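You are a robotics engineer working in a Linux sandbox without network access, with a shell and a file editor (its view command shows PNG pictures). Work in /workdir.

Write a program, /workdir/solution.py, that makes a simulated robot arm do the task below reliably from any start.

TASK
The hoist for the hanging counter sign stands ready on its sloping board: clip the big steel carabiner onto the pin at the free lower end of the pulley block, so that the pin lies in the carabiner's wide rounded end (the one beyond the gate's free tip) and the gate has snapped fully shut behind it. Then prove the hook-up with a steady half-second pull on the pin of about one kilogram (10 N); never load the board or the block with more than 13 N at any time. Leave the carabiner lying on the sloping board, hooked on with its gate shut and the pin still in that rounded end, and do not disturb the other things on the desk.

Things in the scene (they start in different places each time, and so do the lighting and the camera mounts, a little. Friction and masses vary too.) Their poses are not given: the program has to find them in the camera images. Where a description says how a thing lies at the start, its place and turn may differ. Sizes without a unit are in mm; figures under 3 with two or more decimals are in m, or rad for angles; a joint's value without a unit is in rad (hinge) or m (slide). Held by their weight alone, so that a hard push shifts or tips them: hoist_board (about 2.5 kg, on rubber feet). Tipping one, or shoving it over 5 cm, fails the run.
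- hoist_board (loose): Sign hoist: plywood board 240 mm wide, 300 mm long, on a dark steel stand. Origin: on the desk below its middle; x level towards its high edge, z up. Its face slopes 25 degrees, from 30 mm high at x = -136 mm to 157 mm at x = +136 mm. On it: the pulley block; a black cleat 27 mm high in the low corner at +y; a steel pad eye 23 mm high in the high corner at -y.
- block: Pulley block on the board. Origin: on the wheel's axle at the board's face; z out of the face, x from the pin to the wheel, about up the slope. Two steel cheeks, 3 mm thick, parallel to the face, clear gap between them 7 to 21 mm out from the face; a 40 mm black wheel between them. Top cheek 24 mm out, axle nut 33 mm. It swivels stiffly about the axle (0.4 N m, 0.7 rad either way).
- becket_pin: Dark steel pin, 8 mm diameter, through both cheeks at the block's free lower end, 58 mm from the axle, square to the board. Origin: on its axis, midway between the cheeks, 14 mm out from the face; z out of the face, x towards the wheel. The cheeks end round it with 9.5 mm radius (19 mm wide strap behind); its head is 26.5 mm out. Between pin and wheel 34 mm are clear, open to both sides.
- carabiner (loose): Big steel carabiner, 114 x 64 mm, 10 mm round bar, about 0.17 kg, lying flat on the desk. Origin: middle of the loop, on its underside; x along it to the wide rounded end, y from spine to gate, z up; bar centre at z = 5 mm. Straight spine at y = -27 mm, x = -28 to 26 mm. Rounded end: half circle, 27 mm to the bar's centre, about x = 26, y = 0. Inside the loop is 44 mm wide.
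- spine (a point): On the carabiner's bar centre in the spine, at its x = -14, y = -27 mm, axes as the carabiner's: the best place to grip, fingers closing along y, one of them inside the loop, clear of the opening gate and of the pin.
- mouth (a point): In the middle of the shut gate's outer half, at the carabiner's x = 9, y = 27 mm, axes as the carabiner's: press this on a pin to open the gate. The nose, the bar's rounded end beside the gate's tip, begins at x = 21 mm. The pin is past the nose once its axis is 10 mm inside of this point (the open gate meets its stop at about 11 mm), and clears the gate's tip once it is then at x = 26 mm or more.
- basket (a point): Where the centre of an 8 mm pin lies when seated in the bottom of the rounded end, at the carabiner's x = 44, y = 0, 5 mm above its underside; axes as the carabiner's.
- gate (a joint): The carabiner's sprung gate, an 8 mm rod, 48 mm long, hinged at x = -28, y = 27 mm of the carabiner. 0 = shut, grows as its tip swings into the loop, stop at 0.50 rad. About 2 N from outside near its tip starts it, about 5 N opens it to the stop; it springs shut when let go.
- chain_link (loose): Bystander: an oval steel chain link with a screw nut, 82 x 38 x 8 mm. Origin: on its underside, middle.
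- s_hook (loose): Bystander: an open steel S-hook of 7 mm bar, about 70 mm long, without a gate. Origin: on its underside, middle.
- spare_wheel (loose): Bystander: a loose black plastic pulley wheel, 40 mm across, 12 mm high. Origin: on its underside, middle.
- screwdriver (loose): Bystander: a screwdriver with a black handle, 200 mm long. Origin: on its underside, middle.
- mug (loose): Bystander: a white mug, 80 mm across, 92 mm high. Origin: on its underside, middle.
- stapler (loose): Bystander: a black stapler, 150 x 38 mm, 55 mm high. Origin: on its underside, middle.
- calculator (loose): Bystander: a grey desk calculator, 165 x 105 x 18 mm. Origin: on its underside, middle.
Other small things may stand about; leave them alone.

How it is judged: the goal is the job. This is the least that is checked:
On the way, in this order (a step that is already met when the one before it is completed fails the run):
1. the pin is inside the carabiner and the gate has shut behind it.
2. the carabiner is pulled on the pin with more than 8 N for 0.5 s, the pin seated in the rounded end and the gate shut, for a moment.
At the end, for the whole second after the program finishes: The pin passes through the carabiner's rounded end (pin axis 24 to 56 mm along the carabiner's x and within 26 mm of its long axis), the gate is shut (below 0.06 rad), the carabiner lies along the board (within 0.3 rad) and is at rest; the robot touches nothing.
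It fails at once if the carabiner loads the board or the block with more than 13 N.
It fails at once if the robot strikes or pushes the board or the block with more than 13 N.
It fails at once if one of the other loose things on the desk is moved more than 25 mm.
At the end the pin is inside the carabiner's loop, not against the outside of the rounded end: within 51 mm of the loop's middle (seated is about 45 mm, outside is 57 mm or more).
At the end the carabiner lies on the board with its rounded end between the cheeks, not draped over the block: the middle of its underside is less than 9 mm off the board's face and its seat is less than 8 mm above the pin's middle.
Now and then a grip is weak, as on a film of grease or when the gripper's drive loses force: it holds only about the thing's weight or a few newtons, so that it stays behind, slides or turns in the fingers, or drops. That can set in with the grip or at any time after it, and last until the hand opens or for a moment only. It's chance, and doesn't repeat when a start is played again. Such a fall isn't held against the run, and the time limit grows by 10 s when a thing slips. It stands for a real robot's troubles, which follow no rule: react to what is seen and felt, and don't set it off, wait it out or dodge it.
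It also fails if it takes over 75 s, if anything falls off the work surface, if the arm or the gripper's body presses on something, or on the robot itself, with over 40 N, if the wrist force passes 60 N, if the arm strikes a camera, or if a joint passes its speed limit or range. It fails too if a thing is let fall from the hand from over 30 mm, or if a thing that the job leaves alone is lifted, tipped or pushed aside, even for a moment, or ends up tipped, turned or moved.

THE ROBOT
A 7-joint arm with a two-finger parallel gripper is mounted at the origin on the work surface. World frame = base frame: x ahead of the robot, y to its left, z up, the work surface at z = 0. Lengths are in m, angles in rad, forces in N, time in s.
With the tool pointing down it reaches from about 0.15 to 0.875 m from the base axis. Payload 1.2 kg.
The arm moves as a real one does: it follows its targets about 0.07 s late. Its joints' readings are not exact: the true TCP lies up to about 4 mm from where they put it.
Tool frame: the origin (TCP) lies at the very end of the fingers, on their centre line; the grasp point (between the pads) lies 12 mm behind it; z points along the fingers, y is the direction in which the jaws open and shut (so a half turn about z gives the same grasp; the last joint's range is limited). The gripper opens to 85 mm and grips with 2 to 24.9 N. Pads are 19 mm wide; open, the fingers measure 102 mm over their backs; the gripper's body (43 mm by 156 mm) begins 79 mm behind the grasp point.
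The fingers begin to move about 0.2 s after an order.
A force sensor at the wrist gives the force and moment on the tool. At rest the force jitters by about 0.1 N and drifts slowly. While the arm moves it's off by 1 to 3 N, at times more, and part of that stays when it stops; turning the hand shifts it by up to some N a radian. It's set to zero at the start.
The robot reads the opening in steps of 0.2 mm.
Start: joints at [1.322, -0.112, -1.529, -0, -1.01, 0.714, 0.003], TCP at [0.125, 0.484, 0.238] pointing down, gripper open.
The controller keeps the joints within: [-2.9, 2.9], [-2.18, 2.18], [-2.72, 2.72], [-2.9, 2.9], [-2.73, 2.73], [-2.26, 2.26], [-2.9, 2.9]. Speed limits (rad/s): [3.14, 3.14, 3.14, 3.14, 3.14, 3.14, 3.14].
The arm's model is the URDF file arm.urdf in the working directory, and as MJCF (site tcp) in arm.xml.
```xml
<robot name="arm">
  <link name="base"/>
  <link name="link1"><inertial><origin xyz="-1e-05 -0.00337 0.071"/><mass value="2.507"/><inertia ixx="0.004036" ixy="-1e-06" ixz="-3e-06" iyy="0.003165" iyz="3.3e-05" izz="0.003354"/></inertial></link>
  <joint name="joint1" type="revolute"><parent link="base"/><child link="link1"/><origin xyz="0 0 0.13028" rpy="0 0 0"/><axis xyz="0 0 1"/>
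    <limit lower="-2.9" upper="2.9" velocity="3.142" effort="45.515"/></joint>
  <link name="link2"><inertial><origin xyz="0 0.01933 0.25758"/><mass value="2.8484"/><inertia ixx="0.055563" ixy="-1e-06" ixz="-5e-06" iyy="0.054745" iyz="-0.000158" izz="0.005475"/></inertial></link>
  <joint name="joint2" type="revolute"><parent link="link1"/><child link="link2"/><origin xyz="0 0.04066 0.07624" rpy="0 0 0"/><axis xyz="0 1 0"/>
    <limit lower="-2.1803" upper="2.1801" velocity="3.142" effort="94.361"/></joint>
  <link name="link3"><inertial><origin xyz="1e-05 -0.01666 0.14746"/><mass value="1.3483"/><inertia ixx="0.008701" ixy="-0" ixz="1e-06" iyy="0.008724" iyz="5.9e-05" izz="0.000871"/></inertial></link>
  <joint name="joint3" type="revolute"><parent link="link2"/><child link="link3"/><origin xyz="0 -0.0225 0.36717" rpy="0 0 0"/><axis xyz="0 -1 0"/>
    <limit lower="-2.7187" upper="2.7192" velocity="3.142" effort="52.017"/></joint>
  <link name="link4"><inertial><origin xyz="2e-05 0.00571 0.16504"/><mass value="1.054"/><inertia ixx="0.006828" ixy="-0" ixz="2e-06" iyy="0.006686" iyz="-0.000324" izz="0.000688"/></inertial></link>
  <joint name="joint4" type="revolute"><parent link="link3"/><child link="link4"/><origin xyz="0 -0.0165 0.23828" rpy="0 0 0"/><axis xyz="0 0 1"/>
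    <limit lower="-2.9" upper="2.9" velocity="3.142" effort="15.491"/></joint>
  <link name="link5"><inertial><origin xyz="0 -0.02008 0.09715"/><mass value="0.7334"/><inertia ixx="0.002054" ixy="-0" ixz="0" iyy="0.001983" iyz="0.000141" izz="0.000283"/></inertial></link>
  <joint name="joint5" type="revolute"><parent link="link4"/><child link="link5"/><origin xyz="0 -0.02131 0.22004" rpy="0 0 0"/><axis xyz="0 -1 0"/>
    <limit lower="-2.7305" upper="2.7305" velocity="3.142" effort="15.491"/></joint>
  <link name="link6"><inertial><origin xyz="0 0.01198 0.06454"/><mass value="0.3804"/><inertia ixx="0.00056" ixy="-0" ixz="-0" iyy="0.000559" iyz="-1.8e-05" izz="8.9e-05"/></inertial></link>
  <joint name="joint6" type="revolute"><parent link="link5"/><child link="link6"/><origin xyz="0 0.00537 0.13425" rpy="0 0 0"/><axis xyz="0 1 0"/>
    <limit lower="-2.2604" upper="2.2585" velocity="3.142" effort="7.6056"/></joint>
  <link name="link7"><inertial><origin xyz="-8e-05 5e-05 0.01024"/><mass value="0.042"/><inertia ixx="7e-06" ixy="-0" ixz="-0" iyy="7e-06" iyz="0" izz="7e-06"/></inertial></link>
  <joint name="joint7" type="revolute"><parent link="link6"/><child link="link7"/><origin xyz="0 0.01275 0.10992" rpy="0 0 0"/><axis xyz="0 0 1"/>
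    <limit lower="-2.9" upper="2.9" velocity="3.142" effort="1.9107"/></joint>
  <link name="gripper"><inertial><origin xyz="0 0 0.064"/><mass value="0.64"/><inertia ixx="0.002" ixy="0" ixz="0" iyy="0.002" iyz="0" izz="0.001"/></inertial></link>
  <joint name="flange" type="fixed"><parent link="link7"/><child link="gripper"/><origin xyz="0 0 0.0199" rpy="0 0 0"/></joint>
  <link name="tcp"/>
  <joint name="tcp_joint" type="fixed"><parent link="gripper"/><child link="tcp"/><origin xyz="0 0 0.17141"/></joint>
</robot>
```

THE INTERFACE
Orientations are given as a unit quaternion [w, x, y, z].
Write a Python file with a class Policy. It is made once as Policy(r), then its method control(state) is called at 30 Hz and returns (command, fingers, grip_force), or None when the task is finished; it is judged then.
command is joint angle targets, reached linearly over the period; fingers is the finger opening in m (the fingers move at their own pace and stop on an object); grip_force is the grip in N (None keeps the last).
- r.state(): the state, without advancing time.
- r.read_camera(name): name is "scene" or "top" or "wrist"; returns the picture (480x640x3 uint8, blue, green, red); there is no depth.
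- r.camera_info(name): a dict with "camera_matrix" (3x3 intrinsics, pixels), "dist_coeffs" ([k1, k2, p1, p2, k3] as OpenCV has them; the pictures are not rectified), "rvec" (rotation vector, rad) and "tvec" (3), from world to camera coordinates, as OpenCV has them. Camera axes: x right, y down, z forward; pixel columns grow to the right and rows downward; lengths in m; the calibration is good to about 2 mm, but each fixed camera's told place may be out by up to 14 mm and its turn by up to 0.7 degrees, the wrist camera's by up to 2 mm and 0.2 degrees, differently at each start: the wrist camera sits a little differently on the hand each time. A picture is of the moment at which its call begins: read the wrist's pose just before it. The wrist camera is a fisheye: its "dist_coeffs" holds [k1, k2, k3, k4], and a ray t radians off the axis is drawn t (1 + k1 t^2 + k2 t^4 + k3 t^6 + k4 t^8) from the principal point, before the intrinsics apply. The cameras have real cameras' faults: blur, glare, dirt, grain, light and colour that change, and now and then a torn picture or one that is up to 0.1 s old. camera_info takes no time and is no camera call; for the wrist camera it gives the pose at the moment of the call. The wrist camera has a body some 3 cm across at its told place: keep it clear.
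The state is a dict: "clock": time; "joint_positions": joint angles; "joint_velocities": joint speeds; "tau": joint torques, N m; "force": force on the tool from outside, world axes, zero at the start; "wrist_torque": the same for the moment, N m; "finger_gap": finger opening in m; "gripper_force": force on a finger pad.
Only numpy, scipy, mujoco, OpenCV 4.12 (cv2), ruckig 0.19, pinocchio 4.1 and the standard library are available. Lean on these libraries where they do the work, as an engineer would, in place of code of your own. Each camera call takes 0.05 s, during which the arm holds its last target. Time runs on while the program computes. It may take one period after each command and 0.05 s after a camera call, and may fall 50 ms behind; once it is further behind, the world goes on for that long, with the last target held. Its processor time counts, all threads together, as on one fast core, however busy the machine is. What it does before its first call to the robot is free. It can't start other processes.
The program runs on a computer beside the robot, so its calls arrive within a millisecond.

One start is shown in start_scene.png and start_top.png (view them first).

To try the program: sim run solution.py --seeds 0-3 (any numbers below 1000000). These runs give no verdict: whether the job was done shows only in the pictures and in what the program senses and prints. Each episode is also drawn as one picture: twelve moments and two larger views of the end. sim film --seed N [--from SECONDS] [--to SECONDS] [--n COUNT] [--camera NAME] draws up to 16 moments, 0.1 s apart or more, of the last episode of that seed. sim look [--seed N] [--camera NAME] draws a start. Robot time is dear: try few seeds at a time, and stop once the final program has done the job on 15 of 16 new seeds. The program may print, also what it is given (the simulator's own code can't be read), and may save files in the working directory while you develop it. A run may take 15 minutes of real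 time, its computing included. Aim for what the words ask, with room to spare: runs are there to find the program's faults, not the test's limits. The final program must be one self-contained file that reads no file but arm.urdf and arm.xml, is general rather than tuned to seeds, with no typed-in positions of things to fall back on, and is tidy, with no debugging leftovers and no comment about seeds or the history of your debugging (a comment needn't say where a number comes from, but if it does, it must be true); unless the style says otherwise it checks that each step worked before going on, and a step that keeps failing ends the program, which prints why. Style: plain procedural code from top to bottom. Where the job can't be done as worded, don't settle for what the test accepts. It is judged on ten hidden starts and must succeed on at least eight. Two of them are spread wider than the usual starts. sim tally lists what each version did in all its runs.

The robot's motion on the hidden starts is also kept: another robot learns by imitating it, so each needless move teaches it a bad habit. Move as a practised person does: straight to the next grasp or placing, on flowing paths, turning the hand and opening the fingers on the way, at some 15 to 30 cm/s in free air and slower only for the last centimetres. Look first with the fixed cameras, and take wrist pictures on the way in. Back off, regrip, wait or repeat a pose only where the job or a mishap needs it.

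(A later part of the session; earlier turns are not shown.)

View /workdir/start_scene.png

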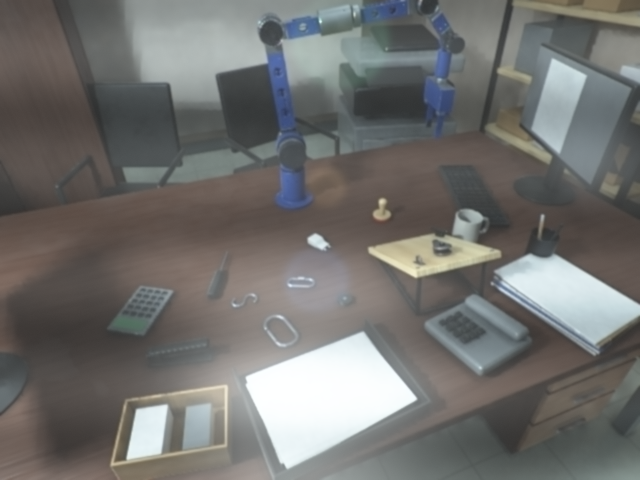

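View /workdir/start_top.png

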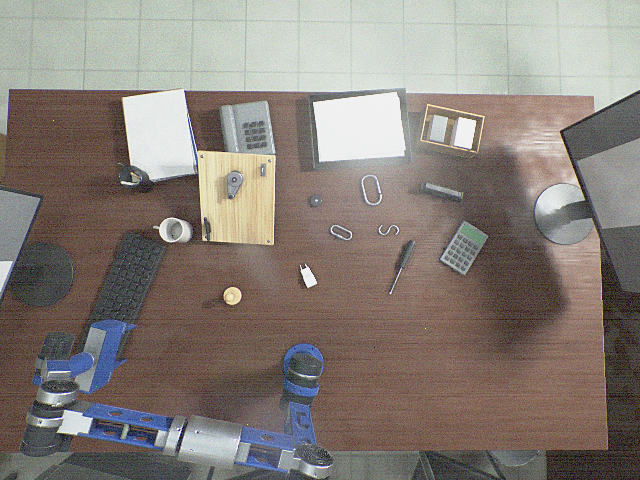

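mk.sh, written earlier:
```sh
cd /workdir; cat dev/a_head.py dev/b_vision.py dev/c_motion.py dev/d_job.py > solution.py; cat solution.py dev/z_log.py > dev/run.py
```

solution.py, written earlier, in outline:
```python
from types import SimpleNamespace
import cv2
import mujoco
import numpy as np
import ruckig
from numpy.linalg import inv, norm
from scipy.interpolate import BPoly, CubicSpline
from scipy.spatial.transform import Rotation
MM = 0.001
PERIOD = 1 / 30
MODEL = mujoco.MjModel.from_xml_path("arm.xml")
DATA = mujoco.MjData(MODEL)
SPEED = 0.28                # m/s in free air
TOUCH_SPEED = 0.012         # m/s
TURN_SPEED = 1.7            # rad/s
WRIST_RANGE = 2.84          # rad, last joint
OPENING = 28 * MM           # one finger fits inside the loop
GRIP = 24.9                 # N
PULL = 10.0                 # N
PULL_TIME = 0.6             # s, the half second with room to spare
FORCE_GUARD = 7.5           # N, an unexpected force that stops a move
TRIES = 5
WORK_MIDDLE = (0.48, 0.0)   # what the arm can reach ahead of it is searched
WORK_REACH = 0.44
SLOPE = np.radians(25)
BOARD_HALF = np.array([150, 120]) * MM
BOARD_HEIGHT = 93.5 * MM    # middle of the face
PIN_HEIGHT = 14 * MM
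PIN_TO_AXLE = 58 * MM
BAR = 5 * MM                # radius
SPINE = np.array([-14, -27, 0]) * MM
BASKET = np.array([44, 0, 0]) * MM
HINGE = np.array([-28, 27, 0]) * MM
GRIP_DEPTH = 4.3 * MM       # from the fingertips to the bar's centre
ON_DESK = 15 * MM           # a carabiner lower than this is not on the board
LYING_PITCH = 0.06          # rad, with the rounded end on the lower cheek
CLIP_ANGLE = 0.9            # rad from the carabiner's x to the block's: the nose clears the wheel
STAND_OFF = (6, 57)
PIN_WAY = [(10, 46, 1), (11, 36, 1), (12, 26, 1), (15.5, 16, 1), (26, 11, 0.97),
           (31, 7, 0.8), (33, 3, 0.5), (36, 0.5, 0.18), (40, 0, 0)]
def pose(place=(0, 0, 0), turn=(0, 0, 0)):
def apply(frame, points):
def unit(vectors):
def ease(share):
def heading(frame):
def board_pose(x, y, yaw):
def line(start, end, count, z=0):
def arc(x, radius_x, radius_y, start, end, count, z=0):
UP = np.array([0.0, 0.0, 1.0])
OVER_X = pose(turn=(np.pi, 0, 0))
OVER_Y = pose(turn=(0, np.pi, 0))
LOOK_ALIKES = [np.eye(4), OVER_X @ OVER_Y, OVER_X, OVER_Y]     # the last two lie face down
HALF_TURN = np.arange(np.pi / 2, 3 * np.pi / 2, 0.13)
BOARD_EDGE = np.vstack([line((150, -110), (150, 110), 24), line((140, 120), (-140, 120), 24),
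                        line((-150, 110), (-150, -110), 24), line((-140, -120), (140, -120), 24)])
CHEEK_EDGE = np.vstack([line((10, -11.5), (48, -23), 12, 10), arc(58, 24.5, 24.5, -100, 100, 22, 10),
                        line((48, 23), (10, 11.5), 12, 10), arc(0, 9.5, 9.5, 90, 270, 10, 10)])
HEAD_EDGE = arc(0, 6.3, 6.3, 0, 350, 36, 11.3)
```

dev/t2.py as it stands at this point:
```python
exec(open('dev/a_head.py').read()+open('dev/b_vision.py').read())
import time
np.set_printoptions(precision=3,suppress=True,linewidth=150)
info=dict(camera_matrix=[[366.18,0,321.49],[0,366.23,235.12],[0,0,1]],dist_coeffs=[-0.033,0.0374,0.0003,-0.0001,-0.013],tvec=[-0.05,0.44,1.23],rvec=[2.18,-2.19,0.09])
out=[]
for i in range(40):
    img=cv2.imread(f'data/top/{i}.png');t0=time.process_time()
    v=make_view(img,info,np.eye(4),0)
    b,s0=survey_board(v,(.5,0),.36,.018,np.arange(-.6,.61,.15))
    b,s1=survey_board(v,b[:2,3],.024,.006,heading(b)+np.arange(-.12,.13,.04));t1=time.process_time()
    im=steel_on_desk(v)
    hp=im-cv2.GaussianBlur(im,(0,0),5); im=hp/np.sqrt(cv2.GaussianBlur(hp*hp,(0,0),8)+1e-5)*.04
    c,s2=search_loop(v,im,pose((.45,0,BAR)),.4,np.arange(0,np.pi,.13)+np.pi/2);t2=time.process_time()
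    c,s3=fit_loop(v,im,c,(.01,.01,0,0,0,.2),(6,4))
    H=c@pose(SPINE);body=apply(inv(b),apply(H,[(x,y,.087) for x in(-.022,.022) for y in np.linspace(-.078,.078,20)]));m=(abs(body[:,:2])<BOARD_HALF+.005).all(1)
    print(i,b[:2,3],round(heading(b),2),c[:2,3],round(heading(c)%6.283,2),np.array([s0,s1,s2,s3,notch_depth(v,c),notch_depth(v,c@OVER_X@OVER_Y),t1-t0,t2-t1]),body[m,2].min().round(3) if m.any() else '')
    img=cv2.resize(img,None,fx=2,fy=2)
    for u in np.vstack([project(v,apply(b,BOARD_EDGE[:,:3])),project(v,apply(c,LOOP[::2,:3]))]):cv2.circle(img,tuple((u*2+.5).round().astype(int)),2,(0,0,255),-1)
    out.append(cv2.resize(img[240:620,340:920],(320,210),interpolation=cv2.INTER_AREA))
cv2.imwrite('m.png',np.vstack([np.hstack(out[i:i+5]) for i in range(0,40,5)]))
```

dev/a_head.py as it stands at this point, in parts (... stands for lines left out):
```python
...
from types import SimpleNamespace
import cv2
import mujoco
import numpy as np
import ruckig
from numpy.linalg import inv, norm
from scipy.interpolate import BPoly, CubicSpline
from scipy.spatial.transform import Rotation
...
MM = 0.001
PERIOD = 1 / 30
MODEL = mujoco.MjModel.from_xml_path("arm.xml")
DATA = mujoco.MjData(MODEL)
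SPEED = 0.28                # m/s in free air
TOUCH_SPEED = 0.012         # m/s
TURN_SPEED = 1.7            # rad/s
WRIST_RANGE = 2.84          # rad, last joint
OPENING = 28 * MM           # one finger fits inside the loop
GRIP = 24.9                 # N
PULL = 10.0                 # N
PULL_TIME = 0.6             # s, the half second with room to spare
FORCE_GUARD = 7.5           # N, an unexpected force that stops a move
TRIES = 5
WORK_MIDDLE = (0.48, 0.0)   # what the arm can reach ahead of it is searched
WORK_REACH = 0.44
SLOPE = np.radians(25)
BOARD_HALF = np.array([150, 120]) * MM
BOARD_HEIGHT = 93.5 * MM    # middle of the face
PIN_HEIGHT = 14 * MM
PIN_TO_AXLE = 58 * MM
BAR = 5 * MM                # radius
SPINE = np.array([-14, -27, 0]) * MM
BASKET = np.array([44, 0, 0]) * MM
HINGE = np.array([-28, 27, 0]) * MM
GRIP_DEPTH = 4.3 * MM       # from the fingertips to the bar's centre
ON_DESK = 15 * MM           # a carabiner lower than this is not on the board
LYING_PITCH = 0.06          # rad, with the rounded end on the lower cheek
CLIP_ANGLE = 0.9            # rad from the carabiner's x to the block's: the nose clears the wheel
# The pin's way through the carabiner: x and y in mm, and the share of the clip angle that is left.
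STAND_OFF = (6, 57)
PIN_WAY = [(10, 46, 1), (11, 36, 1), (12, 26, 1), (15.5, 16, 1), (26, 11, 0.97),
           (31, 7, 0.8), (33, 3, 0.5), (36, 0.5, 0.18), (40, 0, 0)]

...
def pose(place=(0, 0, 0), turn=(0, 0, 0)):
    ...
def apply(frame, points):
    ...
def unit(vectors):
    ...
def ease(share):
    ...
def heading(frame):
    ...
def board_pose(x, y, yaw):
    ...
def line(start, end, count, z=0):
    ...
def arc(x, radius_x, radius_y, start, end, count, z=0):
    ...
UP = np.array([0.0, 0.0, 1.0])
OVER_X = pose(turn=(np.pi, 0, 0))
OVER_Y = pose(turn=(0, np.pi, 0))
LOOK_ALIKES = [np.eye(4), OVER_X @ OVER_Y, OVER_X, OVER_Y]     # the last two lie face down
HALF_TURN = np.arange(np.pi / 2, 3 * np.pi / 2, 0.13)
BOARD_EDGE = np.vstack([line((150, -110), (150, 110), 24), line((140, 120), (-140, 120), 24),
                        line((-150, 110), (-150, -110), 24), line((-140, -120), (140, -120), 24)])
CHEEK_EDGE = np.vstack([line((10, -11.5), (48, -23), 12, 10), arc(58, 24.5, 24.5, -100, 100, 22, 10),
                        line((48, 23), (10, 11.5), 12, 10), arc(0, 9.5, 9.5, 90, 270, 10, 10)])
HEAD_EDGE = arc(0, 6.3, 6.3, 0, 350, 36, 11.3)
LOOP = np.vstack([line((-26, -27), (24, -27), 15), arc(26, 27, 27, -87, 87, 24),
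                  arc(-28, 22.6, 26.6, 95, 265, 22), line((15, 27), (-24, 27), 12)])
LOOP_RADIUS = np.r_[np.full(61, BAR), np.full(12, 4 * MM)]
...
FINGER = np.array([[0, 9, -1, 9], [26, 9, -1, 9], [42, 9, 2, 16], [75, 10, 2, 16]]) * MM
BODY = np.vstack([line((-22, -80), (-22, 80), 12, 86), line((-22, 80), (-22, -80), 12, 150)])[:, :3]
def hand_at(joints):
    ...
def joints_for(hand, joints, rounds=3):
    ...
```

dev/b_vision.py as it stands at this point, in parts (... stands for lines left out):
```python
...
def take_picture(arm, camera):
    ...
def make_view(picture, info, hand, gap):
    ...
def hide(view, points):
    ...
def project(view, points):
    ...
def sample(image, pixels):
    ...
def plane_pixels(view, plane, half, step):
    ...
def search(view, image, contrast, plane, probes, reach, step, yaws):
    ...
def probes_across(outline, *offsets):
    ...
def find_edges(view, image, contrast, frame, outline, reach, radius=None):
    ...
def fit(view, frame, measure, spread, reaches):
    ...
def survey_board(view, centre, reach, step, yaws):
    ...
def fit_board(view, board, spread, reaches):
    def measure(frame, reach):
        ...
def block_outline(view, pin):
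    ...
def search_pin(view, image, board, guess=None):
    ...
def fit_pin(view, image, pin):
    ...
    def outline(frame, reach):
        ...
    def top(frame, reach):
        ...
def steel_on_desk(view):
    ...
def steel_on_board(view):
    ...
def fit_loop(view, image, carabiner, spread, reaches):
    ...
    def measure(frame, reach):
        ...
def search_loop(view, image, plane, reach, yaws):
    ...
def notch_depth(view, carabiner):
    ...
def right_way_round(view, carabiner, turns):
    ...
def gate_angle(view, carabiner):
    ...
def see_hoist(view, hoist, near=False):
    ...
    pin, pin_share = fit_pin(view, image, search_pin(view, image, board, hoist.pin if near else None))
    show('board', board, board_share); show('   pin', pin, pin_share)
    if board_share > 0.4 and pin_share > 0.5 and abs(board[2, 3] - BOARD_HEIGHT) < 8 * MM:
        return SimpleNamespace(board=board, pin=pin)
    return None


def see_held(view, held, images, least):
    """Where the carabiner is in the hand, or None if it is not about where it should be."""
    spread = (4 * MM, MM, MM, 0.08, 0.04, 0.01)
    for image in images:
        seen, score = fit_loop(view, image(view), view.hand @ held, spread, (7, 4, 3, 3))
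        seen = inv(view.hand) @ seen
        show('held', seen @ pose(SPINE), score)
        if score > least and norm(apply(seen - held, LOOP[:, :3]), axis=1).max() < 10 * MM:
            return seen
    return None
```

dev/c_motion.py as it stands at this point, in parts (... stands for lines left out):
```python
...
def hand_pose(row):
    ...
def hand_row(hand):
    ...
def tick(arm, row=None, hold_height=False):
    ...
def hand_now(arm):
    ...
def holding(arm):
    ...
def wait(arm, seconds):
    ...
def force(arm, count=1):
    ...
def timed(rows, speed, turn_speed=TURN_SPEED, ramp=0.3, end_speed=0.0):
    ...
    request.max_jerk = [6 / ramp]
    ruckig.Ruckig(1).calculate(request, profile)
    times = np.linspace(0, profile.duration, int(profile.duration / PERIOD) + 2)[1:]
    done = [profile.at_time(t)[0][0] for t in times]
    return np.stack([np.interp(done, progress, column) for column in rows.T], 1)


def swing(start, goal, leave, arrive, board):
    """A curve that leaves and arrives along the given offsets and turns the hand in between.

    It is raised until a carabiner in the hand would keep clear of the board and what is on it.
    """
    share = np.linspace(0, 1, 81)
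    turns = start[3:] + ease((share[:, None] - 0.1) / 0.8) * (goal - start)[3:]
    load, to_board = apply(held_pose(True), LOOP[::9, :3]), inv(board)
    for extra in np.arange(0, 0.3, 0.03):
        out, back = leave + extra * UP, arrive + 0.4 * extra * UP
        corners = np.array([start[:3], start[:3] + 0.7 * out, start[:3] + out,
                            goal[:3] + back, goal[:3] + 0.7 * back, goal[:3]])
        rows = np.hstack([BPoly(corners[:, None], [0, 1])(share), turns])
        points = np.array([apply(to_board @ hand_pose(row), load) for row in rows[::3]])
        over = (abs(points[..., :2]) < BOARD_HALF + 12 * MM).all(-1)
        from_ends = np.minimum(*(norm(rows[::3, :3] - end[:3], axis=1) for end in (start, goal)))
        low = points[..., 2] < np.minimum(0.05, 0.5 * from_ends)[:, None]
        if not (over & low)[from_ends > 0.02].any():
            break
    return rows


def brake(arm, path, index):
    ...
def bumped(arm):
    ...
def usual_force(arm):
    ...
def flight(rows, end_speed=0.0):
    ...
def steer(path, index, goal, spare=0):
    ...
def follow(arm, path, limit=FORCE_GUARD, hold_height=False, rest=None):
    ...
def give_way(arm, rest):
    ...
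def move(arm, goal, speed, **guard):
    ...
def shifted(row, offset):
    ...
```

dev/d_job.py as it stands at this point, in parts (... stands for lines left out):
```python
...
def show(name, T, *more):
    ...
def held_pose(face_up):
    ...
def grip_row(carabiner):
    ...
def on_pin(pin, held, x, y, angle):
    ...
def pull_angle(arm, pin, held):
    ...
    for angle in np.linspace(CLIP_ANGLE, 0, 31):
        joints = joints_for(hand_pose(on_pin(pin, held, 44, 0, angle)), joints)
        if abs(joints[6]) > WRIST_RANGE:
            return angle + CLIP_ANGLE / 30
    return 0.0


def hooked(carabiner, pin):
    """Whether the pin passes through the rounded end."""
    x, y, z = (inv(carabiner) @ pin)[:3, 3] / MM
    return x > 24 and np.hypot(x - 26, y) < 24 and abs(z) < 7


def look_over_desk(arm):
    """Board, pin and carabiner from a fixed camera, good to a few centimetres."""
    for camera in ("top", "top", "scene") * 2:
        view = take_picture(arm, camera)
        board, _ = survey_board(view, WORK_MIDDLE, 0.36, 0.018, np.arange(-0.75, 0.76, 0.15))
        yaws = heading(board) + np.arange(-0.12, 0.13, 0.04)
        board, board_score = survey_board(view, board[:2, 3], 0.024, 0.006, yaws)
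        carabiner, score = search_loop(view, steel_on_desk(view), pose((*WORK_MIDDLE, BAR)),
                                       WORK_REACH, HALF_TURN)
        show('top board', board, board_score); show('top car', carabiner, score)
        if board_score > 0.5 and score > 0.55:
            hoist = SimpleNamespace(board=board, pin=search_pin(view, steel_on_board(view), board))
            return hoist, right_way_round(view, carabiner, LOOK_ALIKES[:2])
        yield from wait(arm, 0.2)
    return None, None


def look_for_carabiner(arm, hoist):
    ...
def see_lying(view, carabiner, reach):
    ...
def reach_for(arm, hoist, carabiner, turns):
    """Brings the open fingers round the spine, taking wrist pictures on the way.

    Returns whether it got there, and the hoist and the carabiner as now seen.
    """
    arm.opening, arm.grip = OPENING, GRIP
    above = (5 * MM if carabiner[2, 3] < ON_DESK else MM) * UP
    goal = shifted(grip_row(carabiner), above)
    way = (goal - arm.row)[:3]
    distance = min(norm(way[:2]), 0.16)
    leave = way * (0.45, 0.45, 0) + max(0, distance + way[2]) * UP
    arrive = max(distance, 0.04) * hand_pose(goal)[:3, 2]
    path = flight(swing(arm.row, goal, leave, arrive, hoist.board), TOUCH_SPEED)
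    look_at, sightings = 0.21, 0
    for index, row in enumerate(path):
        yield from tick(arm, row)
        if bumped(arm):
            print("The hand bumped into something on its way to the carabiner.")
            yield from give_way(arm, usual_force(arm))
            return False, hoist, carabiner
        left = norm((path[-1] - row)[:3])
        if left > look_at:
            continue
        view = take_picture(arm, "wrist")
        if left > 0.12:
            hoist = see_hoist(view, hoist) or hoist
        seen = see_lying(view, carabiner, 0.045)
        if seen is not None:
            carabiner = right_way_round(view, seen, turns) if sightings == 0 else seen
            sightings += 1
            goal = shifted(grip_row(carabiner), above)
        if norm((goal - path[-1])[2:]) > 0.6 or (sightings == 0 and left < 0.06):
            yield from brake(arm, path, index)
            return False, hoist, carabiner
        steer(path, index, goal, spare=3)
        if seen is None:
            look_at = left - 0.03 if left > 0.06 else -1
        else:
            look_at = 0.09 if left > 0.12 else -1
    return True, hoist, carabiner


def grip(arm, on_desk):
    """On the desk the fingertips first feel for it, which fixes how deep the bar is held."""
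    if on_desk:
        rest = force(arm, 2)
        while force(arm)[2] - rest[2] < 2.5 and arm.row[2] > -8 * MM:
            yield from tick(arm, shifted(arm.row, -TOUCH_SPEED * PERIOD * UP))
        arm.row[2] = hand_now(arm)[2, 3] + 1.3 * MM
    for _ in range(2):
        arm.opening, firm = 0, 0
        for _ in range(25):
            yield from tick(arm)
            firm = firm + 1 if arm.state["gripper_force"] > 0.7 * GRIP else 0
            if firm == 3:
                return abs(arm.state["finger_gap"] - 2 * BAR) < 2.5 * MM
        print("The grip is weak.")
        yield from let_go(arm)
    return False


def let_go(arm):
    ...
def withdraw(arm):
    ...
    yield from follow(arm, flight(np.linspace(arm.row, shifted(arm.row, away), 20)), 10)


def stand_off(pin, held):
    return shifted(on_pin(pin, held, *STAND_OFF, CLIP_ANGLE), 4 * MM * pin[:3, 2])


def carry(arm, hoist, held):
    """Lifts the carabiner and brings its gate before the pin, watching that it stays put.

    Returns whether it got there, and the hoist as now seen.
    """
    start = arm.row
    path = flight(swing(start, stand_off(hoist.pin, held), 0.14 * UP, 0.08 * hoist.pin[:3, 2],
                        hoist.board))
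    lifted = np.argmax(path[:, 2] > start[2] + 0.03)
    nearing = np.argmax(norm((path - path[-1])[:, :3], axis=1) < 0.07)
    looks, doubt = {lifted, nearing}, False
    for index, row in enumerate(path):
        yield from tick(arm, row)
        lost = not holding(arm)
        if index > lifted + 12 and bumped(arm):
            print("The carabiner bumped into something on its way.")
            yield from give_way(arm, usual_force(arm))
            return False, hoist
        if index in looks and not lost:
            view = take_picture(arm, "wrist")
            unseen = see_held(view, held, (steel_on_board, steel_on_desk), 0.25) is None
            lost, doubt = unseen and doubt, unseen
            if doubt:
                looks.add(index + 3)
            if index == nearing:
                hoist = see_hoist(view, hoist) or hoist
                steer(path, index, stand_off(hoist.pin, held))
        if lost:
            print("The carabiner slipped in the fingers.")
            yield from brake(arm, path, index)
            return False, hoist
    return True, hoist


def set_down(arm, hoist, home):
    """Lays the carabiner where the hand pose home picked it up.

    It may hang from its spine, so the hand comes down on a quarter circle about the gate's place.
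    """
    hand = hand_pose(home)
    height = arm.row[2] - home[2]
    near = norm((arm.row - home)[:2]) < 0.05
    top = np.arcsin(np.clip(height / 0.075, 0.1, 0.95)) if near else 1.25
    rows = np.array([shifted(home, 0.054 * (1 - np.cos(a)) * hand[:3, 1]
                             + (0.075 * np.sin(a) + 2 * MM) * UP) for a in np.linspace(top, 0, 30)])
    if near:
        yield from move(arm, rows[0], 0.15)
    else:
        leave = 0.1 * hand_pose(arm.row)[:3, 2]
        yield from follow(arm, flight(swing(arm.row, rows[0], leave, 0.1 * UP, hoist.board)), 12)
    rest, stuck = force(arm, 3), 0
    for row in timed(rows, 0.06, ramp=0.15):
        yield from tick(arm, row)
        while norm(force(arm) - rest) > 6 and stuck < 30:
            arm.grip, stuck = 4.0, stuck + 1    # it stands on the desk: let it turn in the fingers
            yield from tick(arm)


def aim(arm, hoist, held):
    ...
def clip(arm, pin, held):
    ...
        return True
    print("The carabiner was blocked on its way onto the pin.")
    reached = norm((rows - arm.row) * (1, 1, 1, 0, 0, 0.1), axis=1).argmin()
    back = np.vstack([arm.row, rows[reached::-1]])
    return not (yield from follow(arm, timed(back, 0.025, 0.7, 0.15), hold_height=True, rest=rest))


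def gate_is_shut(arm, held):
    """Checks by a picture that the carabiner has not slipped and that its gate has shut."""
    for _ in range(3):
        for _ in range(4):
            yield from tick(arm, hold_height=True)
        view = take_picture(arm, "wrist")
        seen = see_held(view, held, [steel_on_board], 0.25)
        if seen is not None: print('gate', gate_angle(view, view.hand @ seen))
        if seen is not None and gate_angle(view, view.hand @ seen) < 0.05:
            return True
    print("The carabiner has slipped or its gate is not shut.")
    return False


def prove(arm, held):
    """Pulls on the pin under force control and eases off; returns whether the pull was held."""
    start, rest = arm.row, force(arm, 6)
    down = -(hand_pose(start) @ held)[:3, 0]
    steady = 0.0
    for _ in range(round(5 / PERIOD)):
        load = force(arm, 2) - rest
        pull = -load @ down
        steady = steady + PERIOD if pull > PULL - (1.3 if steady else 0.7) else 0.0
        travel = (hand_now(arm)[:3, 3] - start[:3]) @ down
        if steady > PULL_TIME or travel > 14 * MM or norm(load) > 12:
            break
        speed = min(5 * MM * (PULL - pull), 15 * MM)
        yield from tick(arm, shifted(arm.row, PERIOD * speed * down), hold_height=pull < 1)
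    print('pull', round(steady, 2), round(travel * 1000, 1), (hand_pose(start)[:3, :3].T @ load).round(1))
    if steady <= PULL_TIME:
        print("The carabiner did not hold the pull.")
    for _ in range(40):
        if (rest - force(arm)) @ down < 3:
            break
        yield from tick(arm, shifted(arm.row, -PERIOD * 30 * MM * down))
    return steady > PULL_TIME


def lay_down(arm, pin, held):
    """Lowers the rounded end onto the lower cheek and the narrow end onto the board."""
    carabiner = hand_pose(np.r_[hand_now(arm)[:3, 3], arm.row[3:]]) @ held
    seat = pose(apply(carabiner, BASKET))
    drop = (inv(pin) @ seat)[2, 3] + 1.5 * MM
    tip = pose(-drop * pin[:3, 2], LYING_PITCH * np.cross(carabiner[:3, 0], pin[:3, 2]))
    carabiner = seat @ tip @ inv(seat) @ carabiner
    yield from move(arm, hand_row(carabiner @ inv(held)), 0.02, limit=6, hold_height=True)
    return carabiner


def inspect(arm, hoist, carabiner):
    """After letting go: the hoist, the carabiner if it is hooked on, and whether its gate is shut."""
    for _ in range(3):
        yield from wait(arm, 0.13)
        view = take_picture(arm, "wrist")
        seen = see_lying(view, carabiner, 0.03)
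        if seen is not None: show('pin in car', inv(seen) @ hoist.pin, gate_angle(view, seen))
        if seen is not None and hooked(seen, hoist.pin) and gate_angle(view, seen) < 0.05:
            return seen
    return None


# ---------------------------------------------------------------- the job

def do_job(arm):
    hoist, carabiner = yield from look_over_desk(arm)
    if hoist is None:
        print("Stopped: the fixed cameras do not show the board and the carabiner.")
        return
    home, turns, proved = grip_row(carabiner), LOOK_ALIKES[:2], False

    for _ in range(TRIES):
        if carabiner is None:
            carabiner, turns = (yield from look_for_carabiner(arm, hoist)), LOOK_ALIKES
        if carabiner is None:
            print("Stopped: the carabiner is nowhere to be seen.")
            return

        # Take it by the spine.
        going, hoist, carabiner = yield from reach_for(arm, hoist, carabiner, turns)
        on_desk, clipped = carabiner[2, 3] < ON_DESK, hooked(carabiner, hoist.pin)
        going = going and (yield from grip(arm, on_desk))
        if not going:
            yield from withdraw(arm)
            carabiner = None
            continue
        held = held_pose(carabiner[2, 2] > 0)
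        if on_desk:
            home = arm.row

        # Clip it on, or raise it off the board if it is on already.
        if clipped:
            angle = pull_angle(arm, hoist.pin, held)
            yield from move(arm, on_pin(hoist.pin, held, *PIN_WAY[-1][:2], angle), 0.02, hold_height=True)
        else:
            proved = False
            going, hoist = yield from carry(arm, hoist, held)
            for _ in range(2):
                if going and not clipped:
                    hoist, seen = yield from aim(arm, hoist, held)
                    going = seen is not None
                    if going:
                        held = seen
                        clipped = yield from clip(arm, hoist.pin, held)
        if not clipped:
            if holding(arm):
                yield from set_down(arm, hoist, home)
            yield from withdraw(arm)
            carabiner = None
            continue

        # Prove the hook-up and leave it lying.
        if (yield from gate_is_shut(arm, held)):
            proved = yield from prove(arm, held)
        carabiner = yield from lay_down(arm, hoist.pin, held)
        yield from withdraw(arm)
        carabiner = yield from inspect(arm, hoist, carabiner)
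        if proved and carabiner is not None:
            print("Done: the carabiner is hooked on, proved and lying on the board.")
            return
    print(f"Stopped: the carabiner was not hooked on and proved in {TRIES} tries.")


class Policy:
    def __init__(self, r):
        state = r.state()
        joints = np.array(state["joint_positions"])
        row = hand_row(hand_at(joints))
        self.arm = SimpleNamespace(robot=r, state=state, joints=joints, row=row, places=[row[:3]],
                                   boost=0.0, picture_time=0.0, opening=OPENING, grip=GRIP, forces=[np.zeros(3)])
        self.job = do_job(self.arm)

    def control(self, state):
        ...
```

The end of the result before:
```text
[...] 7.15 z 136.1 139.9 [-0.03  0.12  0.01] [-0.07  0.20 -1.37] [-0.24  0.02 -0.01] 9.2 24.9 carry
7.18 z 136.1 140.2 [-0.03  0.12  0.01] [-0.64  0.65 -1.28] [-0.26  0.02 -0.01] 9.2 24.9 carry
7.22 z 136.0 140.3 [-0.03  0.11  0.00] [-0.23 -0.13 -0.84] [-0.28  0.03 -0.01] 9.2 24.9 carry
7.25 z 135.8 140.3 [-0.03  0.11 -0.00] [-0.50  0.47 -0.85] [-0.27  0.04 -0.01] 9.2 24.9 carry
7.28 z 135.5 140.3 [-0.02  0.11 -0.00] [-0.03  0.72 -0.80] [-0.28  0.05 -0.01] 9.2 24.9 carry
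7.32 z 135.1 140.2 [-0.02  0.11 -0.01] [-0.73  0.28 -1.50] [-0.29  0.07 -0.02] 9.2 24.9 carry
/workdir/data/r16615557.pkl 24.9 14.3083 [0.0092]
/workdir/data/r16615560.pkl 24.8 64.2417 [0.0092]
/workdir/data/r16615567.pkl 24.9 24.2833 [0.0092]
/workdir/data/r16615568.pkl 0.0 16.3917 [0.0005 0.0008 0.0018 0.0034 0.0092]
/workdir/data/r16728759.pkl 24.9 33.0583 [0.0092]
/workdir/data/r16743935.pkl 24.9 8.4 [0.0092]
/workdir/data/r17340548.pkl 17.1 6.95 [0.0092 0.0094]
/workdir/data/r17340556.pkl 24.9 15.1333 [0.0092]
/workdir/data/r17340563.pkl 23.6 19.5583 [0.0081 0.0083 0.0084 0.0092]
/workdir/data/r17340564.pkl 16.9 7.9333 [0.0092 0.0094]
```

```bash
cd /workdir; python3 - <<'E'
import pickle,glob,sys;sys.path.insert(0,'.')
from solution import *
for f in sorted(glob.glob('data/r1[67]*.pkl')):
    p,l=pickle.load(open(f,'rb'))
    print(f,[(hand_at(a[0]['joint_positions'])[:3,3]*1e3).round(2).tolist() for a,b in zip(l,l[1:]) if a[2]=='grip' and a[0]['finger_gap']>.027>b[0]['finger_gap']][-2:])
exec(open('dev/ed.py').read())
sub('dev/a_head.py',("GRIP_DEPTH = 4.3","GRIP_DEPTH = 4.5"),
("LYING_PITCH =","MOST_TURN = 0.36            # rad that it may have turned in the fingers and still be clipped on\nGATE_SHUT = 0.09            # rad, as seen; a gate caught on the pin stands much wider open\nLYING_PITCH ="))
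sub('dev/b_vision.py',("def see_held",None,'''def see_held(view, grasp, images, least):
    """Where the carabiner now is in the hand, or None if it is too far from how it was grasped.

    In a weak grip its weight rolls it about the spine, so several rolls are tried.
    """
    spread = (4 * MM, MM, MM, 0.08, 0.06, 0.01)
    spine = pose(apply(grasp, SPINE))
    guesses = [view.hand @ spine @ pose(turn=(roll, 0, 0)) @ inv(spine) @ grasp
               for roll in (0, -0.14, -0.28)]
    for steel in images:
        image = steel(view)
        seen, score = max((fit_loop(view, image, guess, spread, (7, 4, 3, 3)) for guess in guesses),
                          key=lambda match: match[1])
        held = inv(view.hand) @ seen
        show('held', held @ pose(SPINE), score)
        turned = Rotation.from_matrix((inv(grasp) @ held)[:3, :3]).magnitude()
        if score > least and turned < MOST_TURN and norm(apply(held - grasp, SPINE)) < 8 * MM:
            return held
    return None


'''))
sub('dev/c_motion.py',("def swing(start, goal, leave, arrive, board)","def swing(start, goal, leave, arrive, board, room=0.05)"),("np.minimum(0.05, 0.5 *","np.minimum(room, 0.5 *"))
sub('dev/d_job.py',
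("def hooked","def look_over",'''def hooked(carabiner, pin):
    """Whether the pin passes through the rounded end."""
    x, y, z = (inv(carabiner) @ pin)[:3, 3] / MM
    return x > 24 and np.hypot(x - 26, y) < 24 and abs(z) < 7


def sight_error(arm, hoist):
    """How much too high the wrist camera sees things, from the board's known height over the desk."""
    return np.clip(0.8 * (hoist.board[2, 3] - arm.desk_height - BOARD_HEIGHT), -2 * MM, 2 * MM)


'''),
("above = (5 * MM if carabiner[2, 3] < ON_DESK else MM) * UP","above = (5 * MM if carabiner[2, 3] < ON_DESK else -sight_error(arm, hoist)) * UP"),
('''        arm.row[2] = hand_now(arm)[2, 3] + 1.3 * MM
''','''        arm.desk_height = hand_now(arm)[2, 3] + GRIP_DEPTH - BAR
        arm.row[2] = hand_now(arm)[2, 3] + 0.7 * MM
'''),
("def carry","def set_down",'''def carry(arm, hoist, grasp):
    """Lifts the carabiner and brings its gate before the pin, watching that it stays put.

    Returns whether it got there, and the hoist as now seen.
    """
    start = arm.row
    path = flight(swing(start, stand_off(hoist.pin, grasp), 0.14 * UP, 0.08 * hoist.pin[:3, 2],
                        hoist.board))
    lifted = np.argmax(path[:, 2] > start[2] + 0.03)
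    nearing = np.argmax(norm((path - path[-1])[:, :3], axis=1) < 0.07)
    looks, doubt, firm = {lifted, nearing}, False, True
    for index, row in enumerate(path):
        yield from tick(arm, row)
        if index > lifted + 6 and bumped(arm):
            print("The carabiner bumped into something on its way.")
            yield from give_way(arm, usual_force(arm))
            return False, hoist
        if firm and not firmly(arm):
            looks.add(index + 3)
        lost, firm = not holding(arm), firmly(arm)
        if index in looks and not lost:
            view = take_picture(arm, "wrist")
            held = see_held(view, grasp, (steel_on_board, steel_on_desk), 0.3)
            lost, doubt = held is None and doubt, held is None
            if index == nearing:
                hoist = see_hoist(view, hoist) or hoist
            if doubt:
                looks.add(index + 2)
            elif index >= nearing:
                steer(path, index, stand_off(hoist.pin, held))
        if lost:
            print("The carabiner slipped in the fingers.")
            yield from brake(arm, path, index)
            return False, hoist
    return True, hoist


'''),
("0.1 * UP, hoist.board)), 12)","0.1 * UP, hoist.board, 0.1)), 10)"),
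('arm.state["gripper_force"] > 0.7 * GRIP','firmly(arm)'),
("def aim","def clip",'''def aim(arm, hoist, grasp):
    """Pin and carabiner from one still picture, so that the camera's own error cancels."""
    for attempt in range(4):
        yield from wait(arm, 0.16, hold_height=True)
        if not holding(arm):
            break
        view = take_picture(arm, "wrist")
        seen = see_hoist(view, hoist, near=attempt < 2)
        if seen:
            held = see_held(view, pose(sight_error(arm, seen) * UP) @ grasp, [steel_on_board], 0.4)
            if held is not None:
                return seen, held
    print("The pin or the carabiner is not seen where it should be.")
    return hoist, None


'''),
("def gate_is_shut","def prove",'''def check_clip(arm, hoist, grasp):
    """The carabiner in the hand if a picture shows it round the pin with its gate shut, or None."""
    for _ in range(3):
        yield from wait(arm, 0.13, hold_height=True)
        view = take_picture(arm, "wrist")
        held = see_held(view, pose(sight_error(arm, hoist) * UP) @ grasp, [steel_on_board], 0.3)
        if held is not None:
            carabiner = view.hand @ held
            show('pin in car', inv(carabiner) @ hoist.pin, gate_angle(view, carabiner))
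            if hooked(carabiner, hoist.pin) and gate_angle(view, carabiner) < GATE_SHUT:
                return held
    print("The carabiner has slipped or its gate is not shut.")
    return None


'''),
("def prove(arm, held)","def prove(arm, pin, held)"),
("    steady = 0.0\n","    slack = BASKET[0] - (inv(hand_pose(start) @ held) @ pin)[0, 3]\n    steady = 0.0\n"),
("travel > 14 * MM","travel > slack + 9 * MM"),
("def lay_down","def inspect",'''def lay_down(arm, pin, held):
    """Lowers the rounded end to the lower cheek and the narrow end to the board.

    A hand that is tilted stops short, to leave its fingers room to open.
    Returns where the carabiner will lie.
    """
    level = hand_pose(np.r_[hand_now(arm)[:3, 3], arm.row[3:]]) @ held
    seat, normal = pose(apply(level, BASKET)), pin[:3, 2]
    drop = ((inv(pin) @ seat)[2, 3] + 1.5 * MM) * normal
    stages = [seat @ pose(-drop, pitch * np.cross(level[:3, 0], normal)) @ inv(seat) @ level
              for pitch in np.linspace(LYING_PITCH, 0, 7)]
    tips = [(0, side * (OPENING / 2 + FINGER[0, 3]), 0) for side in (-1, 1)]
    for stage in stages:
        hand = stage @ inv(held)
        if apply(inv(pin) @ hand, tips)[:, 2].min() > -PIN_HEIGHT:
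            break
    yield from move(arm, hand_row(hand), 0.02, limit=6, hold_height=True)
    return stages[0]


'''),
("gate_angle(view, seen) < 0.05","gate_angle(view, seen) < GATE_SHUT"),
('"""After letting go: the hoist, the carabiner if it is hooked on, and whether its gate is shut."""','"""After letting go: the carabiner if it lies hooked on with its gate shut, or None."""'),
("        held = held_pose(carabiner[2, 2] > 0)\n","        held = grasp = held_pose(carabiner[2, 2] > 0)\n"),
("            angle = pull_angle(arm, hoist.pin, held)\n","            held = pose(sight_error(arm, hoist) * UP) @ grasp\n            angle = pull_angle(arm, hoist.pin, held)\n"),
("carry(arm, hoist, held)","carry(arm, hoist, grasp)"),
('''                    hoist, seen = yield from aim(arm, hoist, held)
                    going = seen is not None
                    if going:
                        held = seen
                        clipped = yield from clip(arm, hoist.pin, held)
''','''                    hoist, held = yield from aim(arm, hoist, grasp)
                    going = held is not None
                    clipped = going and (yield from clip(arm, hoist.pin, held))
'''),
('''        if (yield from gate_is_shut(arm, held)):
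            proved = yield from prove(arm, held)
''','''        checked = yield from check_clip(arm, hoist, grasp)
        if checked is not None:
            proved = yield from prove(arm, hoist.pin, checked)
'''),
("boost=0.0, ","boost=0.0, desk_height=0.0, "))
sub('dev/c_motion.py',("def wait","def force",'''def firmly(arm):
    return arm.state["gripper_force"] > 0.8 * GRIP


def wait(arm, seconds, hold_height=False):
    for _ in range(round(seconds / PERIOD)):
        yield from tick(arm, hold_height=hold_height)


'''))
E
sh dev/mk.sh; sim run dev/run.py --seeds 11,20,24,25,31,37,38,35 > o.txt; grep -v -e 'top ' -e drawn -e ' board \[' o.txt | cut -c1-130
```

```text
data/r16615557.pkl [[460.43, 12.1, 0.47], [459.98, 13.05, 0.47]]
data/r16615560.pkl [[285.55, 119.43, 0.51], [284.88, 111.13, 0.52]]
data/r16615567.pkl [[410.38, -217.58, 0.48], [410.42, -216.14, 0.47]]
data/r16615568.pkl [[620.99, -184.2, 0.51], [620.15, -183.09, 0.51]]
data/r16728759.pkl [[436.06, -176.91, 0.47], [435.3, -176.28, 0.47]]
data/r16743935.pkl [[401.8, -368.96, 0.47]]
data/r17340548.pkl [[468.74, -128.0, 0.46], [468.69, -126.26, 0.46]]
data/r17340556.pkl [[412.37, -218.0, 0.47]]
data/r17340563.pkl [[460.55, 11.6, 0.47], [493.95, 175.8, 82.62]]
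data/r17340564.pkl [[623.4, -189.5, 0.52], [623.87, -188.37, 0.52]]
seed 11: ran (19.82 s, 0.32 s of it while the program computed)
  peaks (forces smoothed over 0.04 s; joint_speed as a share of its limit): {'wrist_N': 9.77, 'joint_speed': 0.34}
  printed:
    [0.00] data/r17703403.pkl
    [3.43]    pin [526.2 225.1 118.6] [ 25.8 -24.3  -6. ] [0.63]
    [3.43] lying [ 500.8 -313.3    4.8] [-164.5    0.     0. ] [ 0.76  0.92  0.51  0.01  0.   -0.  ]
    [4.02] lying [ 501.6 -311.3    5.5] [-164.8   -0.     0. ] [0.78 0.98 0.65 0.01 0.   0.  ]
    [6.43] held [ 0.9 -0.2  4.5] [ 0.1 -0.9 -1.9] [0.99]
    [8.65] held [ 0.9 -0.2  4.5] [-0.   1.2 -1.7] [0.86]
    [8.65]    pin [525.7 236.2 115. ] [ 20.5 -24.6  -4.6] [0.85]
    [9.70]    pin [529.2 237.3 113.8] [ 19.9 -24.8  -2.8] [0.95]
    [9.70] held [ 1.1 -0.3  4. ] [-0.   0.8 -0.7] [1.]
    [13.22] held [ 1.  -0.1  4.1] [ 0.   0.8 -1.2] [1.]
    [13.22] pin in car [36.6 -0.3  0.1] [8.6 0.3 0.5] [0.]
    [15.40] pull 0.63 6.2 [ 9.8  0.8 -2. ]
    [18.47] lying [491.2 229.8  91.2] [  9.7 -28.4   1.5] [ 0.8   0.94  0.53  0.01 -0.    0.01]
    [18.47] pin in car [44.8  1.1  1.4] [9.2 3.4 0.5] [0.]
    [18.47] Done: the carabiner is hooked on, proved and lying on the board.
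seed 20: ran (28.13 s, 0.73 s of it while the program computed)
  peaks (forces smoothed over 0.04 s; joint_speed as a share of its limit): {'wrist_N': 9.73, 'joint_speed': 0.27}
  printed:
    [0.00] data/r17703677.pkl
    [2.62]    pin [511.9 224.4 114.3] [-26.4 -24.2   6.5] [0.98]
    [2.62] lying [455.9  14.8   5. ] [-135.4   -0.     0. ] [ 0.85  1.    0.75  0.02  0.01 -0.01]
    [3.17] lying [456.4  16.2   5.9] [-136.2   -0.     0. ] [0.8  1.   0.63 0.05 0.01 0.04]
    [5.28] held [1.6 0.6 4.9] [-0.1  0.4 -5.3] [0.78]
    [5.57] held [ 1.2 -0.6  4.3] [  0.1  -0.4 -22.7] [0.9]
    [5.57] held [ 0.5 -0.2  4.3] [ -0.2   0.7 -20.7] [0.98]
    [5.68] The carabiner slipped in the fingers.
    [7.65] wrist [456.  15.   5.] [-135.9    0.     0. ] [0.9]
    [7.65] wrist [583.3 163.8 144.5] [ 79.8   0.3 -25. ] [0.14]
    [7.92]    pin [512.3 226.5 114.4] [-26.8 -24.1   7. ] [0.88]
    [7.92] lying [455.1  17.2   5.9] [-138.8   -0.     0. ] [ 0.88  1.    0.81  0.03  0.03 -0.02]
    [8.57] lying [455.1  17.2   5.9] [-138.8    0.     0. ] [0.76 1.   0.89 0.05 0.02 0.02]
    [10.95] held [ 0.5 -0.4  4.3] [ -0.3   0.6 -25.8] [0.91]
    [10.95] held [ 0.2 -0.2  4.4] [ -0.2   0.4 -24.5] [0.96]
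    [11.07] held [-2.7 -1.9  4. ] [  1.9  -5.2 -20.4] [0.17]
    [11.07] held [-6.6 -1.3  4.1] [ 0.2 -1.7 -0.9] [0.15]
    [11.07] The carabiner slipped in the fingers.
    [13.08] wrist [453.  18.   5.] [-135.9    0.     0. ] [0.89]
    [13.08] wrist [548.6  88.5 134.5] [169.5  25.   -0.2] [0.13]
    [13.38]    pin [512.3 226.6 114.4] [-26.7 -24.    7.1] [0.75]
    [13.38] lying [451.9  20.2   5.6] [-134.9    0.     0. ] [ 0.91  1.    0.83  0.03 -0.   -0.01]
    [14.07] lying [451.9  20.2   5.7] [-134.8   -0.     0. ] [ 0.78  1.    0.6   0.03  0.01 -0.04]
    [16.45] held [0.9 0.6 4.8] [-0.   0.5 -4.2] [0.89]
    [17.87] held [ 0.4 -0.4  4.4] [-0.  -0.6  0.1] [0.64]
    [17.87]    pin [508.  231.  112.4] [-27.3 -24.    7.3] [0.47]
    [18.85]    pin [511.2 224.2 114.3] [-26.5 -24.1   7. ] [0.95]
    [18.85] held [ 0.7 -0.3  4.6] [ 0.  -0.6 -0.1] [1.]
    [22.47] held [ 0.2 -0.5  4.5] [-0.   0.9 -1.3] [1.]
    [22.47] pin in car [39.2 -2.   2.2] [-0.2 -1.4  1. ] [0.]
    [24.02] pull 0.63 4.4 [ 9.8  0.  -1.3]
    [26.78] lying [477.4 241.   92.8] [-27.4 -27.4   7.4] [ 0.78  0.93  0.65  0.01 -0.    0.  ]
    [26.78] pin in car [43.4  0.9  1.5] [0.4 3.4 0. ] [0.]
    [26.78] Done: the carabiner is hooked on, proved and lying on the board.
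seed 24: ran (18.69 s, 0.33 s of it while the program computed)
  peaks (forces smoothed over 0.04 s; joint_speed as a share of its limit): {'wrist_N': 9.63, 'joint_speed': 0.25}
  printed:
    [0.00] data/r17703626.pkl
    [3.08]    pin [564.4 202.9 114.9] [-12.8 -24.1   7. ] [0.79]
    [3.08] lying [ 607.8 -154.7    3.4] [-131.2    0.    -0. ] [ 0.81  0.99  0.43  0.    0.   -0.02]
    [3.62] lying [ 608.3 -153.6    4. ] [-131.1    0.    -0. ] [0.64 1.   0.5  0.   0.15 0.  ]
    [5.97] held [-0.2 -1.5  4.4] [ 0.2 -1.1 -3.9] [0.95]
    [7.59] held [-0.3 -2.   4. ] [ 0.  -0.6 -0.2] [0.99]
    [7.59]    pin [561.9 202.6 113.2] [-13.4 -24.    7. ] [0.65]
    [8.61]    pin [563.3 201.7 112.1] [-11.8 -24.2   6.6] [0.97]
    [8.61] held [ 0.5 -1.3  2.6] [ 0.1 -0.4 -1.7] [0.89]
    [12.26] held [-0.  -1.7  2.5] [ 0.1 -1.   1.1] [1.]
    [12.26] pin in car [37.7 -0.6 -1.4] [-0.2  0.8 -2.8] [0.02]
    [14.28] pull 0.63 3.8 [ 9.9 -1.1 -0.9]
    [17.34] lying [526.6 207.   90.6] [-12.8 -27.5   7.1] [ 0.63  0.95  0.46  0.    0.   -0.  ]
    [17.34] pin in car [42.7  3.1  1.6] [ 0.5  3.4 -0. ] [-0.02]
    [17.34] Done: the carabiner is hooked on, proved and lying on the board.
seed 25: stopped at 9.07 s: the force at the wrist passed 60 N (9.07 s, 0.31 s of it while the program computed)
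  peaks (forces smoothed over 0.04 s; joint_speed as a share of its limit): {'wrist_N': 70.4, 'joint_speed': 0.87}
  printed:
    [0.00] data/r17703745.pkl
    [3.19]    pin [667.9 205.8 130. ] [ 23.  -22.7 -10.9] [0.49]
    [3.19] lying [ 443.2 -259.8    3.9] [-162.8   -0.    -0. ] [ 0.89  1.    0.5   0.01  0.01 -0.01]
    [3.77] lying [ 444.8 -258.1    4.9] [-162.8   -0.    -0. ] [ 0.77  1.    0.77  0.04  0.   -0.02]
    [6.19] held [ 0.6 -1.4  4.1] [ 0.1 -1.4 -2. ] [1.]
    [8.18] held [ 1.1 -1.2  4.2] [ 0.   0.3 -1.4] [1.]
    [8.18]    pin [648.3 218.4 120.4] [-25.9 -23.7   8.1] [0.42]
    [8.43] The carabiner bumped into something on its way.
seed 31: ran (32.65 s, 0.43 s of it while the program computed)
  peaks (forces smoothed over 0.04 s; joint_speed as a share of its limit): {'wrist_N': 9.98, 'joint_speed': 0.39}
  printed:
    [0.00] data/r17732242.pkl
    [3.60]    pin [513.7 101.1 115.6] [ 14.5 -24.5  -5.1] [0.63]
    [3.60] lying [ 446.7 -382.8    4.9] [160.5  -0.    0. ] [ 0.89  1.    0.94  0.01 -0.01 -0.01]
    [4.22] lying [ 447.7 -380.4    7.2] [160.9  -0.    0. ] [ 0.76  1.    0.31 -0.04 -0.    0.02]
    [6.60] held [-2.5 -0.1  4.3] [ -0.3   1.1 -17.4] [0.35]
    [8.88] held [-1.   0.   4.4] [ -1.2   2.9 -27.3] [0.88]
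    [8.88] held [ 1.5 -0.4  4.3] [ -1.4   3.5 -26. ] [0.37]
    [8.88]    pin [509.4 106.2 115.7] [ 19. -24.  -7.] [0.91]
    [9.00] held [-0.7 -0.3  4.3] [ -1.3   3.  -27. ] [0.87]
    [9.00] held [ 1.7 -0.3  4.4] [ -1.6   4.  -26.3] [0.3]
    [9.00] The carabiner slipped in the fingers.
    [16.22] wrist [ 447. -381.    5.] [157.   0.   0.] [0.78]
    [16.22] wrist [493.  100.  100.3] [ 92.7   0.2 -25. ] [0.19]
    [16.48] lying [ 446.1 -380.2    6.6] [161.   0.   0.] [ 0.81  0.95  0.34 -0.02 -0.01 -0.02]
    [19.23] held [0.3 0.5 4.8] [-0.   0.1 -1.3] [0.67]
    [21.52] held [0.1 0.6 5.1] [ 0.2 -0.8 -0.4] [0.83]
    [21.52]    pin [509.5 106.3 115.7] [ 18.4 -24.2  -6.5] [0.96]
    [22.60]    pin [510.6 106.6 114.9] [ 18.3 -24.2  -6.5] [0.95]
    [22.60] held [-0.5  0.6  5.4] [-0.   0.3 -1.1] [0.79]
    [25.68] held [-1.1  0.1  4.9] [-0.1  2.1  0.6] [0.72]
    [25.68] pin in car [37.9  0.5  1.3] [20.7 -0.8 -2.2] [0.]
    [28.20] pull 0.63 7.8 [ 9.9 -0.1 -2.1]
    [31.30] lying [471.2 109.4  92.2] [ -5.3 -28.2   3.4] [0.64 0.85 0.22 0.01 0.02 0.02]
    [31.30] pin in car [45.6  1.   1.3] [21.3  3.2  1.2] [0.]
    [31.30] Done: the carabiner is hooked on, proved and lying on the board.
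seed 37: ran (18.47 s, 0.37 s of it while the program computed)
  peaks (forces smoothed over 0.04 s; joint_speed as a share of its limit): {'wrist_N': 9.54, 'joint_speed': 0.3}
  printed:
    [0.00] data/r17753041.pkl
    [3.08]    pin [528.5 183.4 113.4] [ -5.4 -24.5   4.9] [1.]
    [3.08] lying [ 486.7 -200.5    4.4] [-123.7    0.     0. ] [0.49 0.97 0.61 0.01 0.15 0.  ]
    [3.63] lying [ 487.3 -199.8    4. ] [-123.1    0.     0. ] [ 0.76  1.    0.79  0.   -0.01 -0.02]
    [6.05] held [-0.2 -1.   4.2] [ 0.1  0.2 -2.7] [1.]
    [7.57] held [ 0.  -1.   4.2] [ 0.  -0.4 -1.5] [1.]
    [7.57]    pin [527.5 184.1 112.7] [ -4.4 -24.6   4.2] [0.91]
    [8.58]    pin [527.8 183.9 112.2] [ -5.1 -24.6   4.7] [0.95]
    [8.58] held [ 0.3 -1.   3.3] [ 0.  -0.5 -0.9] [1.]
    [12.27] held [-0.1 -1.1  3.3] [ 0.   0.5 -2.4] [1.]
    [12.27] pin in car [37.2  0.1  2. ] [-0.1 -0.8  1.5] [0.]
    [14.15] pull 0.63 3.4 [ 9.7 -0.2 -1.6]
    [17.12] lying [491.1 186.4  90.8] [ -6.2 -27.9   5.2] [ 0.78  0.95  0.27  0.02  0.01 -0.  ]
    [17.12] pin in car [42.5  1.7  1.6] [0.7 3.4 0. ] [0.]
    [17.12] Done: the carabiner is hooked on, proved and lying on the board.
seed 38: ran (18.7 s, 0.3 s of it while the program computed)
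  peaks (forces smoothed over 0.04 s; joint_speed as a share of its limit): {'wrist_N': 9.66, 'joint_speed': 0.38}
  printed:
    [0.00] data/r17753210.pkl
    [3.05]    pin [567.4 171.3 115.6] [ 20.5 -23.8  -7.8] [0.77]
    [3.05] lying [ 465.5 -203.3    4.4] [-165.3   -0.    -0. ] [ 0.92  1.    0.61  0.02 -0.04  0.08]
    [3.63] lying [ 466.6 -201.1    5.8] [-165.3   -0.    -0. ] [ 0.68  1.    0.7   0.01 -0.01 -0.  ]
    [6.02] held [-0.1 -0.3  4.3] [ 0.   0.2 -5.1] [1.]
    [7.77] held [-0.  -0.4  4.3] [-0.2  2.4 -5.5] [1.]
    [7.77]    pin [566.6 172.4 115.6] [ 19.2 -24.   -7. ] [0.98]
    [8.85]    pin [568.  172.6 115.4] [ 18.4 -24.2  -6.4] [0.97]
    [8.85] held [ 0.1 -0.2  5.2] [-0.2  2.3 -5.4] [1.]
    [12.00] held [-0.  -0.6  5.1] [-0.   1.3 -5. ] [1.]
    [12.00] pin in car [39.6 -0.4 -1.1] [18.7  1.2 -0.1] [-0.02]
    [14.32] pull 0.63 5.5 [ 9.8  0.3 -2. ]
    [17.35] lying [529.6 173.8  93. ] [ -3.3 -28.3   2.7] [ 0.79  0.92  0.56 -0.02 -0.03 -0.03]
    [17.35] pin in car [44.4  1.1  1.5] [19.6  3.3  1.1] [0.]
    [17.35] Done: the carabiner is hooked on, proved and lying on the board.
seed 35: ran (18.53 s, 0.2 s of it while the program computed)
  peaks (forces smoothed over 0.04 s; joint_speed as a share of its limit): {'wrist_N': 9.96, 'joint_speed': 0.35}
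  printed:
    [0.00] data/r17800805.pkl
    [2.88]    pin [481.  137.9 113. ] [  4.2 -25.   -0.8] [0.77]
    [2.88] lying [ 437.6 -210.5    3.7] [-149.6    0.    -0. ] [0.84 1.   0.44 0.01 0.   0.01]
    [3.47] lying [ 438.3 -209.5    4.1] [-150.3    0.    -0. ] [0.75 1.   0.56 0.01 0.   0.01]
    [5.85] held [-0.4 -0.6  4.3] [ 0.  -0.5 -2. ] [1.]
    [7.43] held [ 0.  -0.2  4.7] [ 0.3 -1.5 -3.2] [0.99]
    [7.43]    pin [482.1 137.7 112.5] [  4.7 -25.   -1. ] [0.9]
    [8.48]    pin [484.  137.6 112.1] [  5.4 -25.   -1.1] [0.88]
    [8.48] held [0.3 0.4 3.8] [ 0.1 -0.4 -4.1] [1.]
    [11.97] held [-0.2 -0.7  3.2] [ 0.  -0.3 -0.3] [1.]
    [11.97] pin in car [38.7  0.5 -1.4] [ 6.7  0.6 -3.9] [0.]
    [14.12] pull 0.63 4.4 [ 9.8  1.  -1.8]
    [17.18] lying [446.7 137.   90.2] [ -3.4 -28.3   2.7] [ 0.57  0.93  0.48  0.01 -0.01  0.  ]
    [17.18] pin in car [43.2  2.9  1.5] [7.8 3.4 0.4] [0.]
    [17.18] Done: the carabiner is hooked on, proved and lying on the board.
8 run
```

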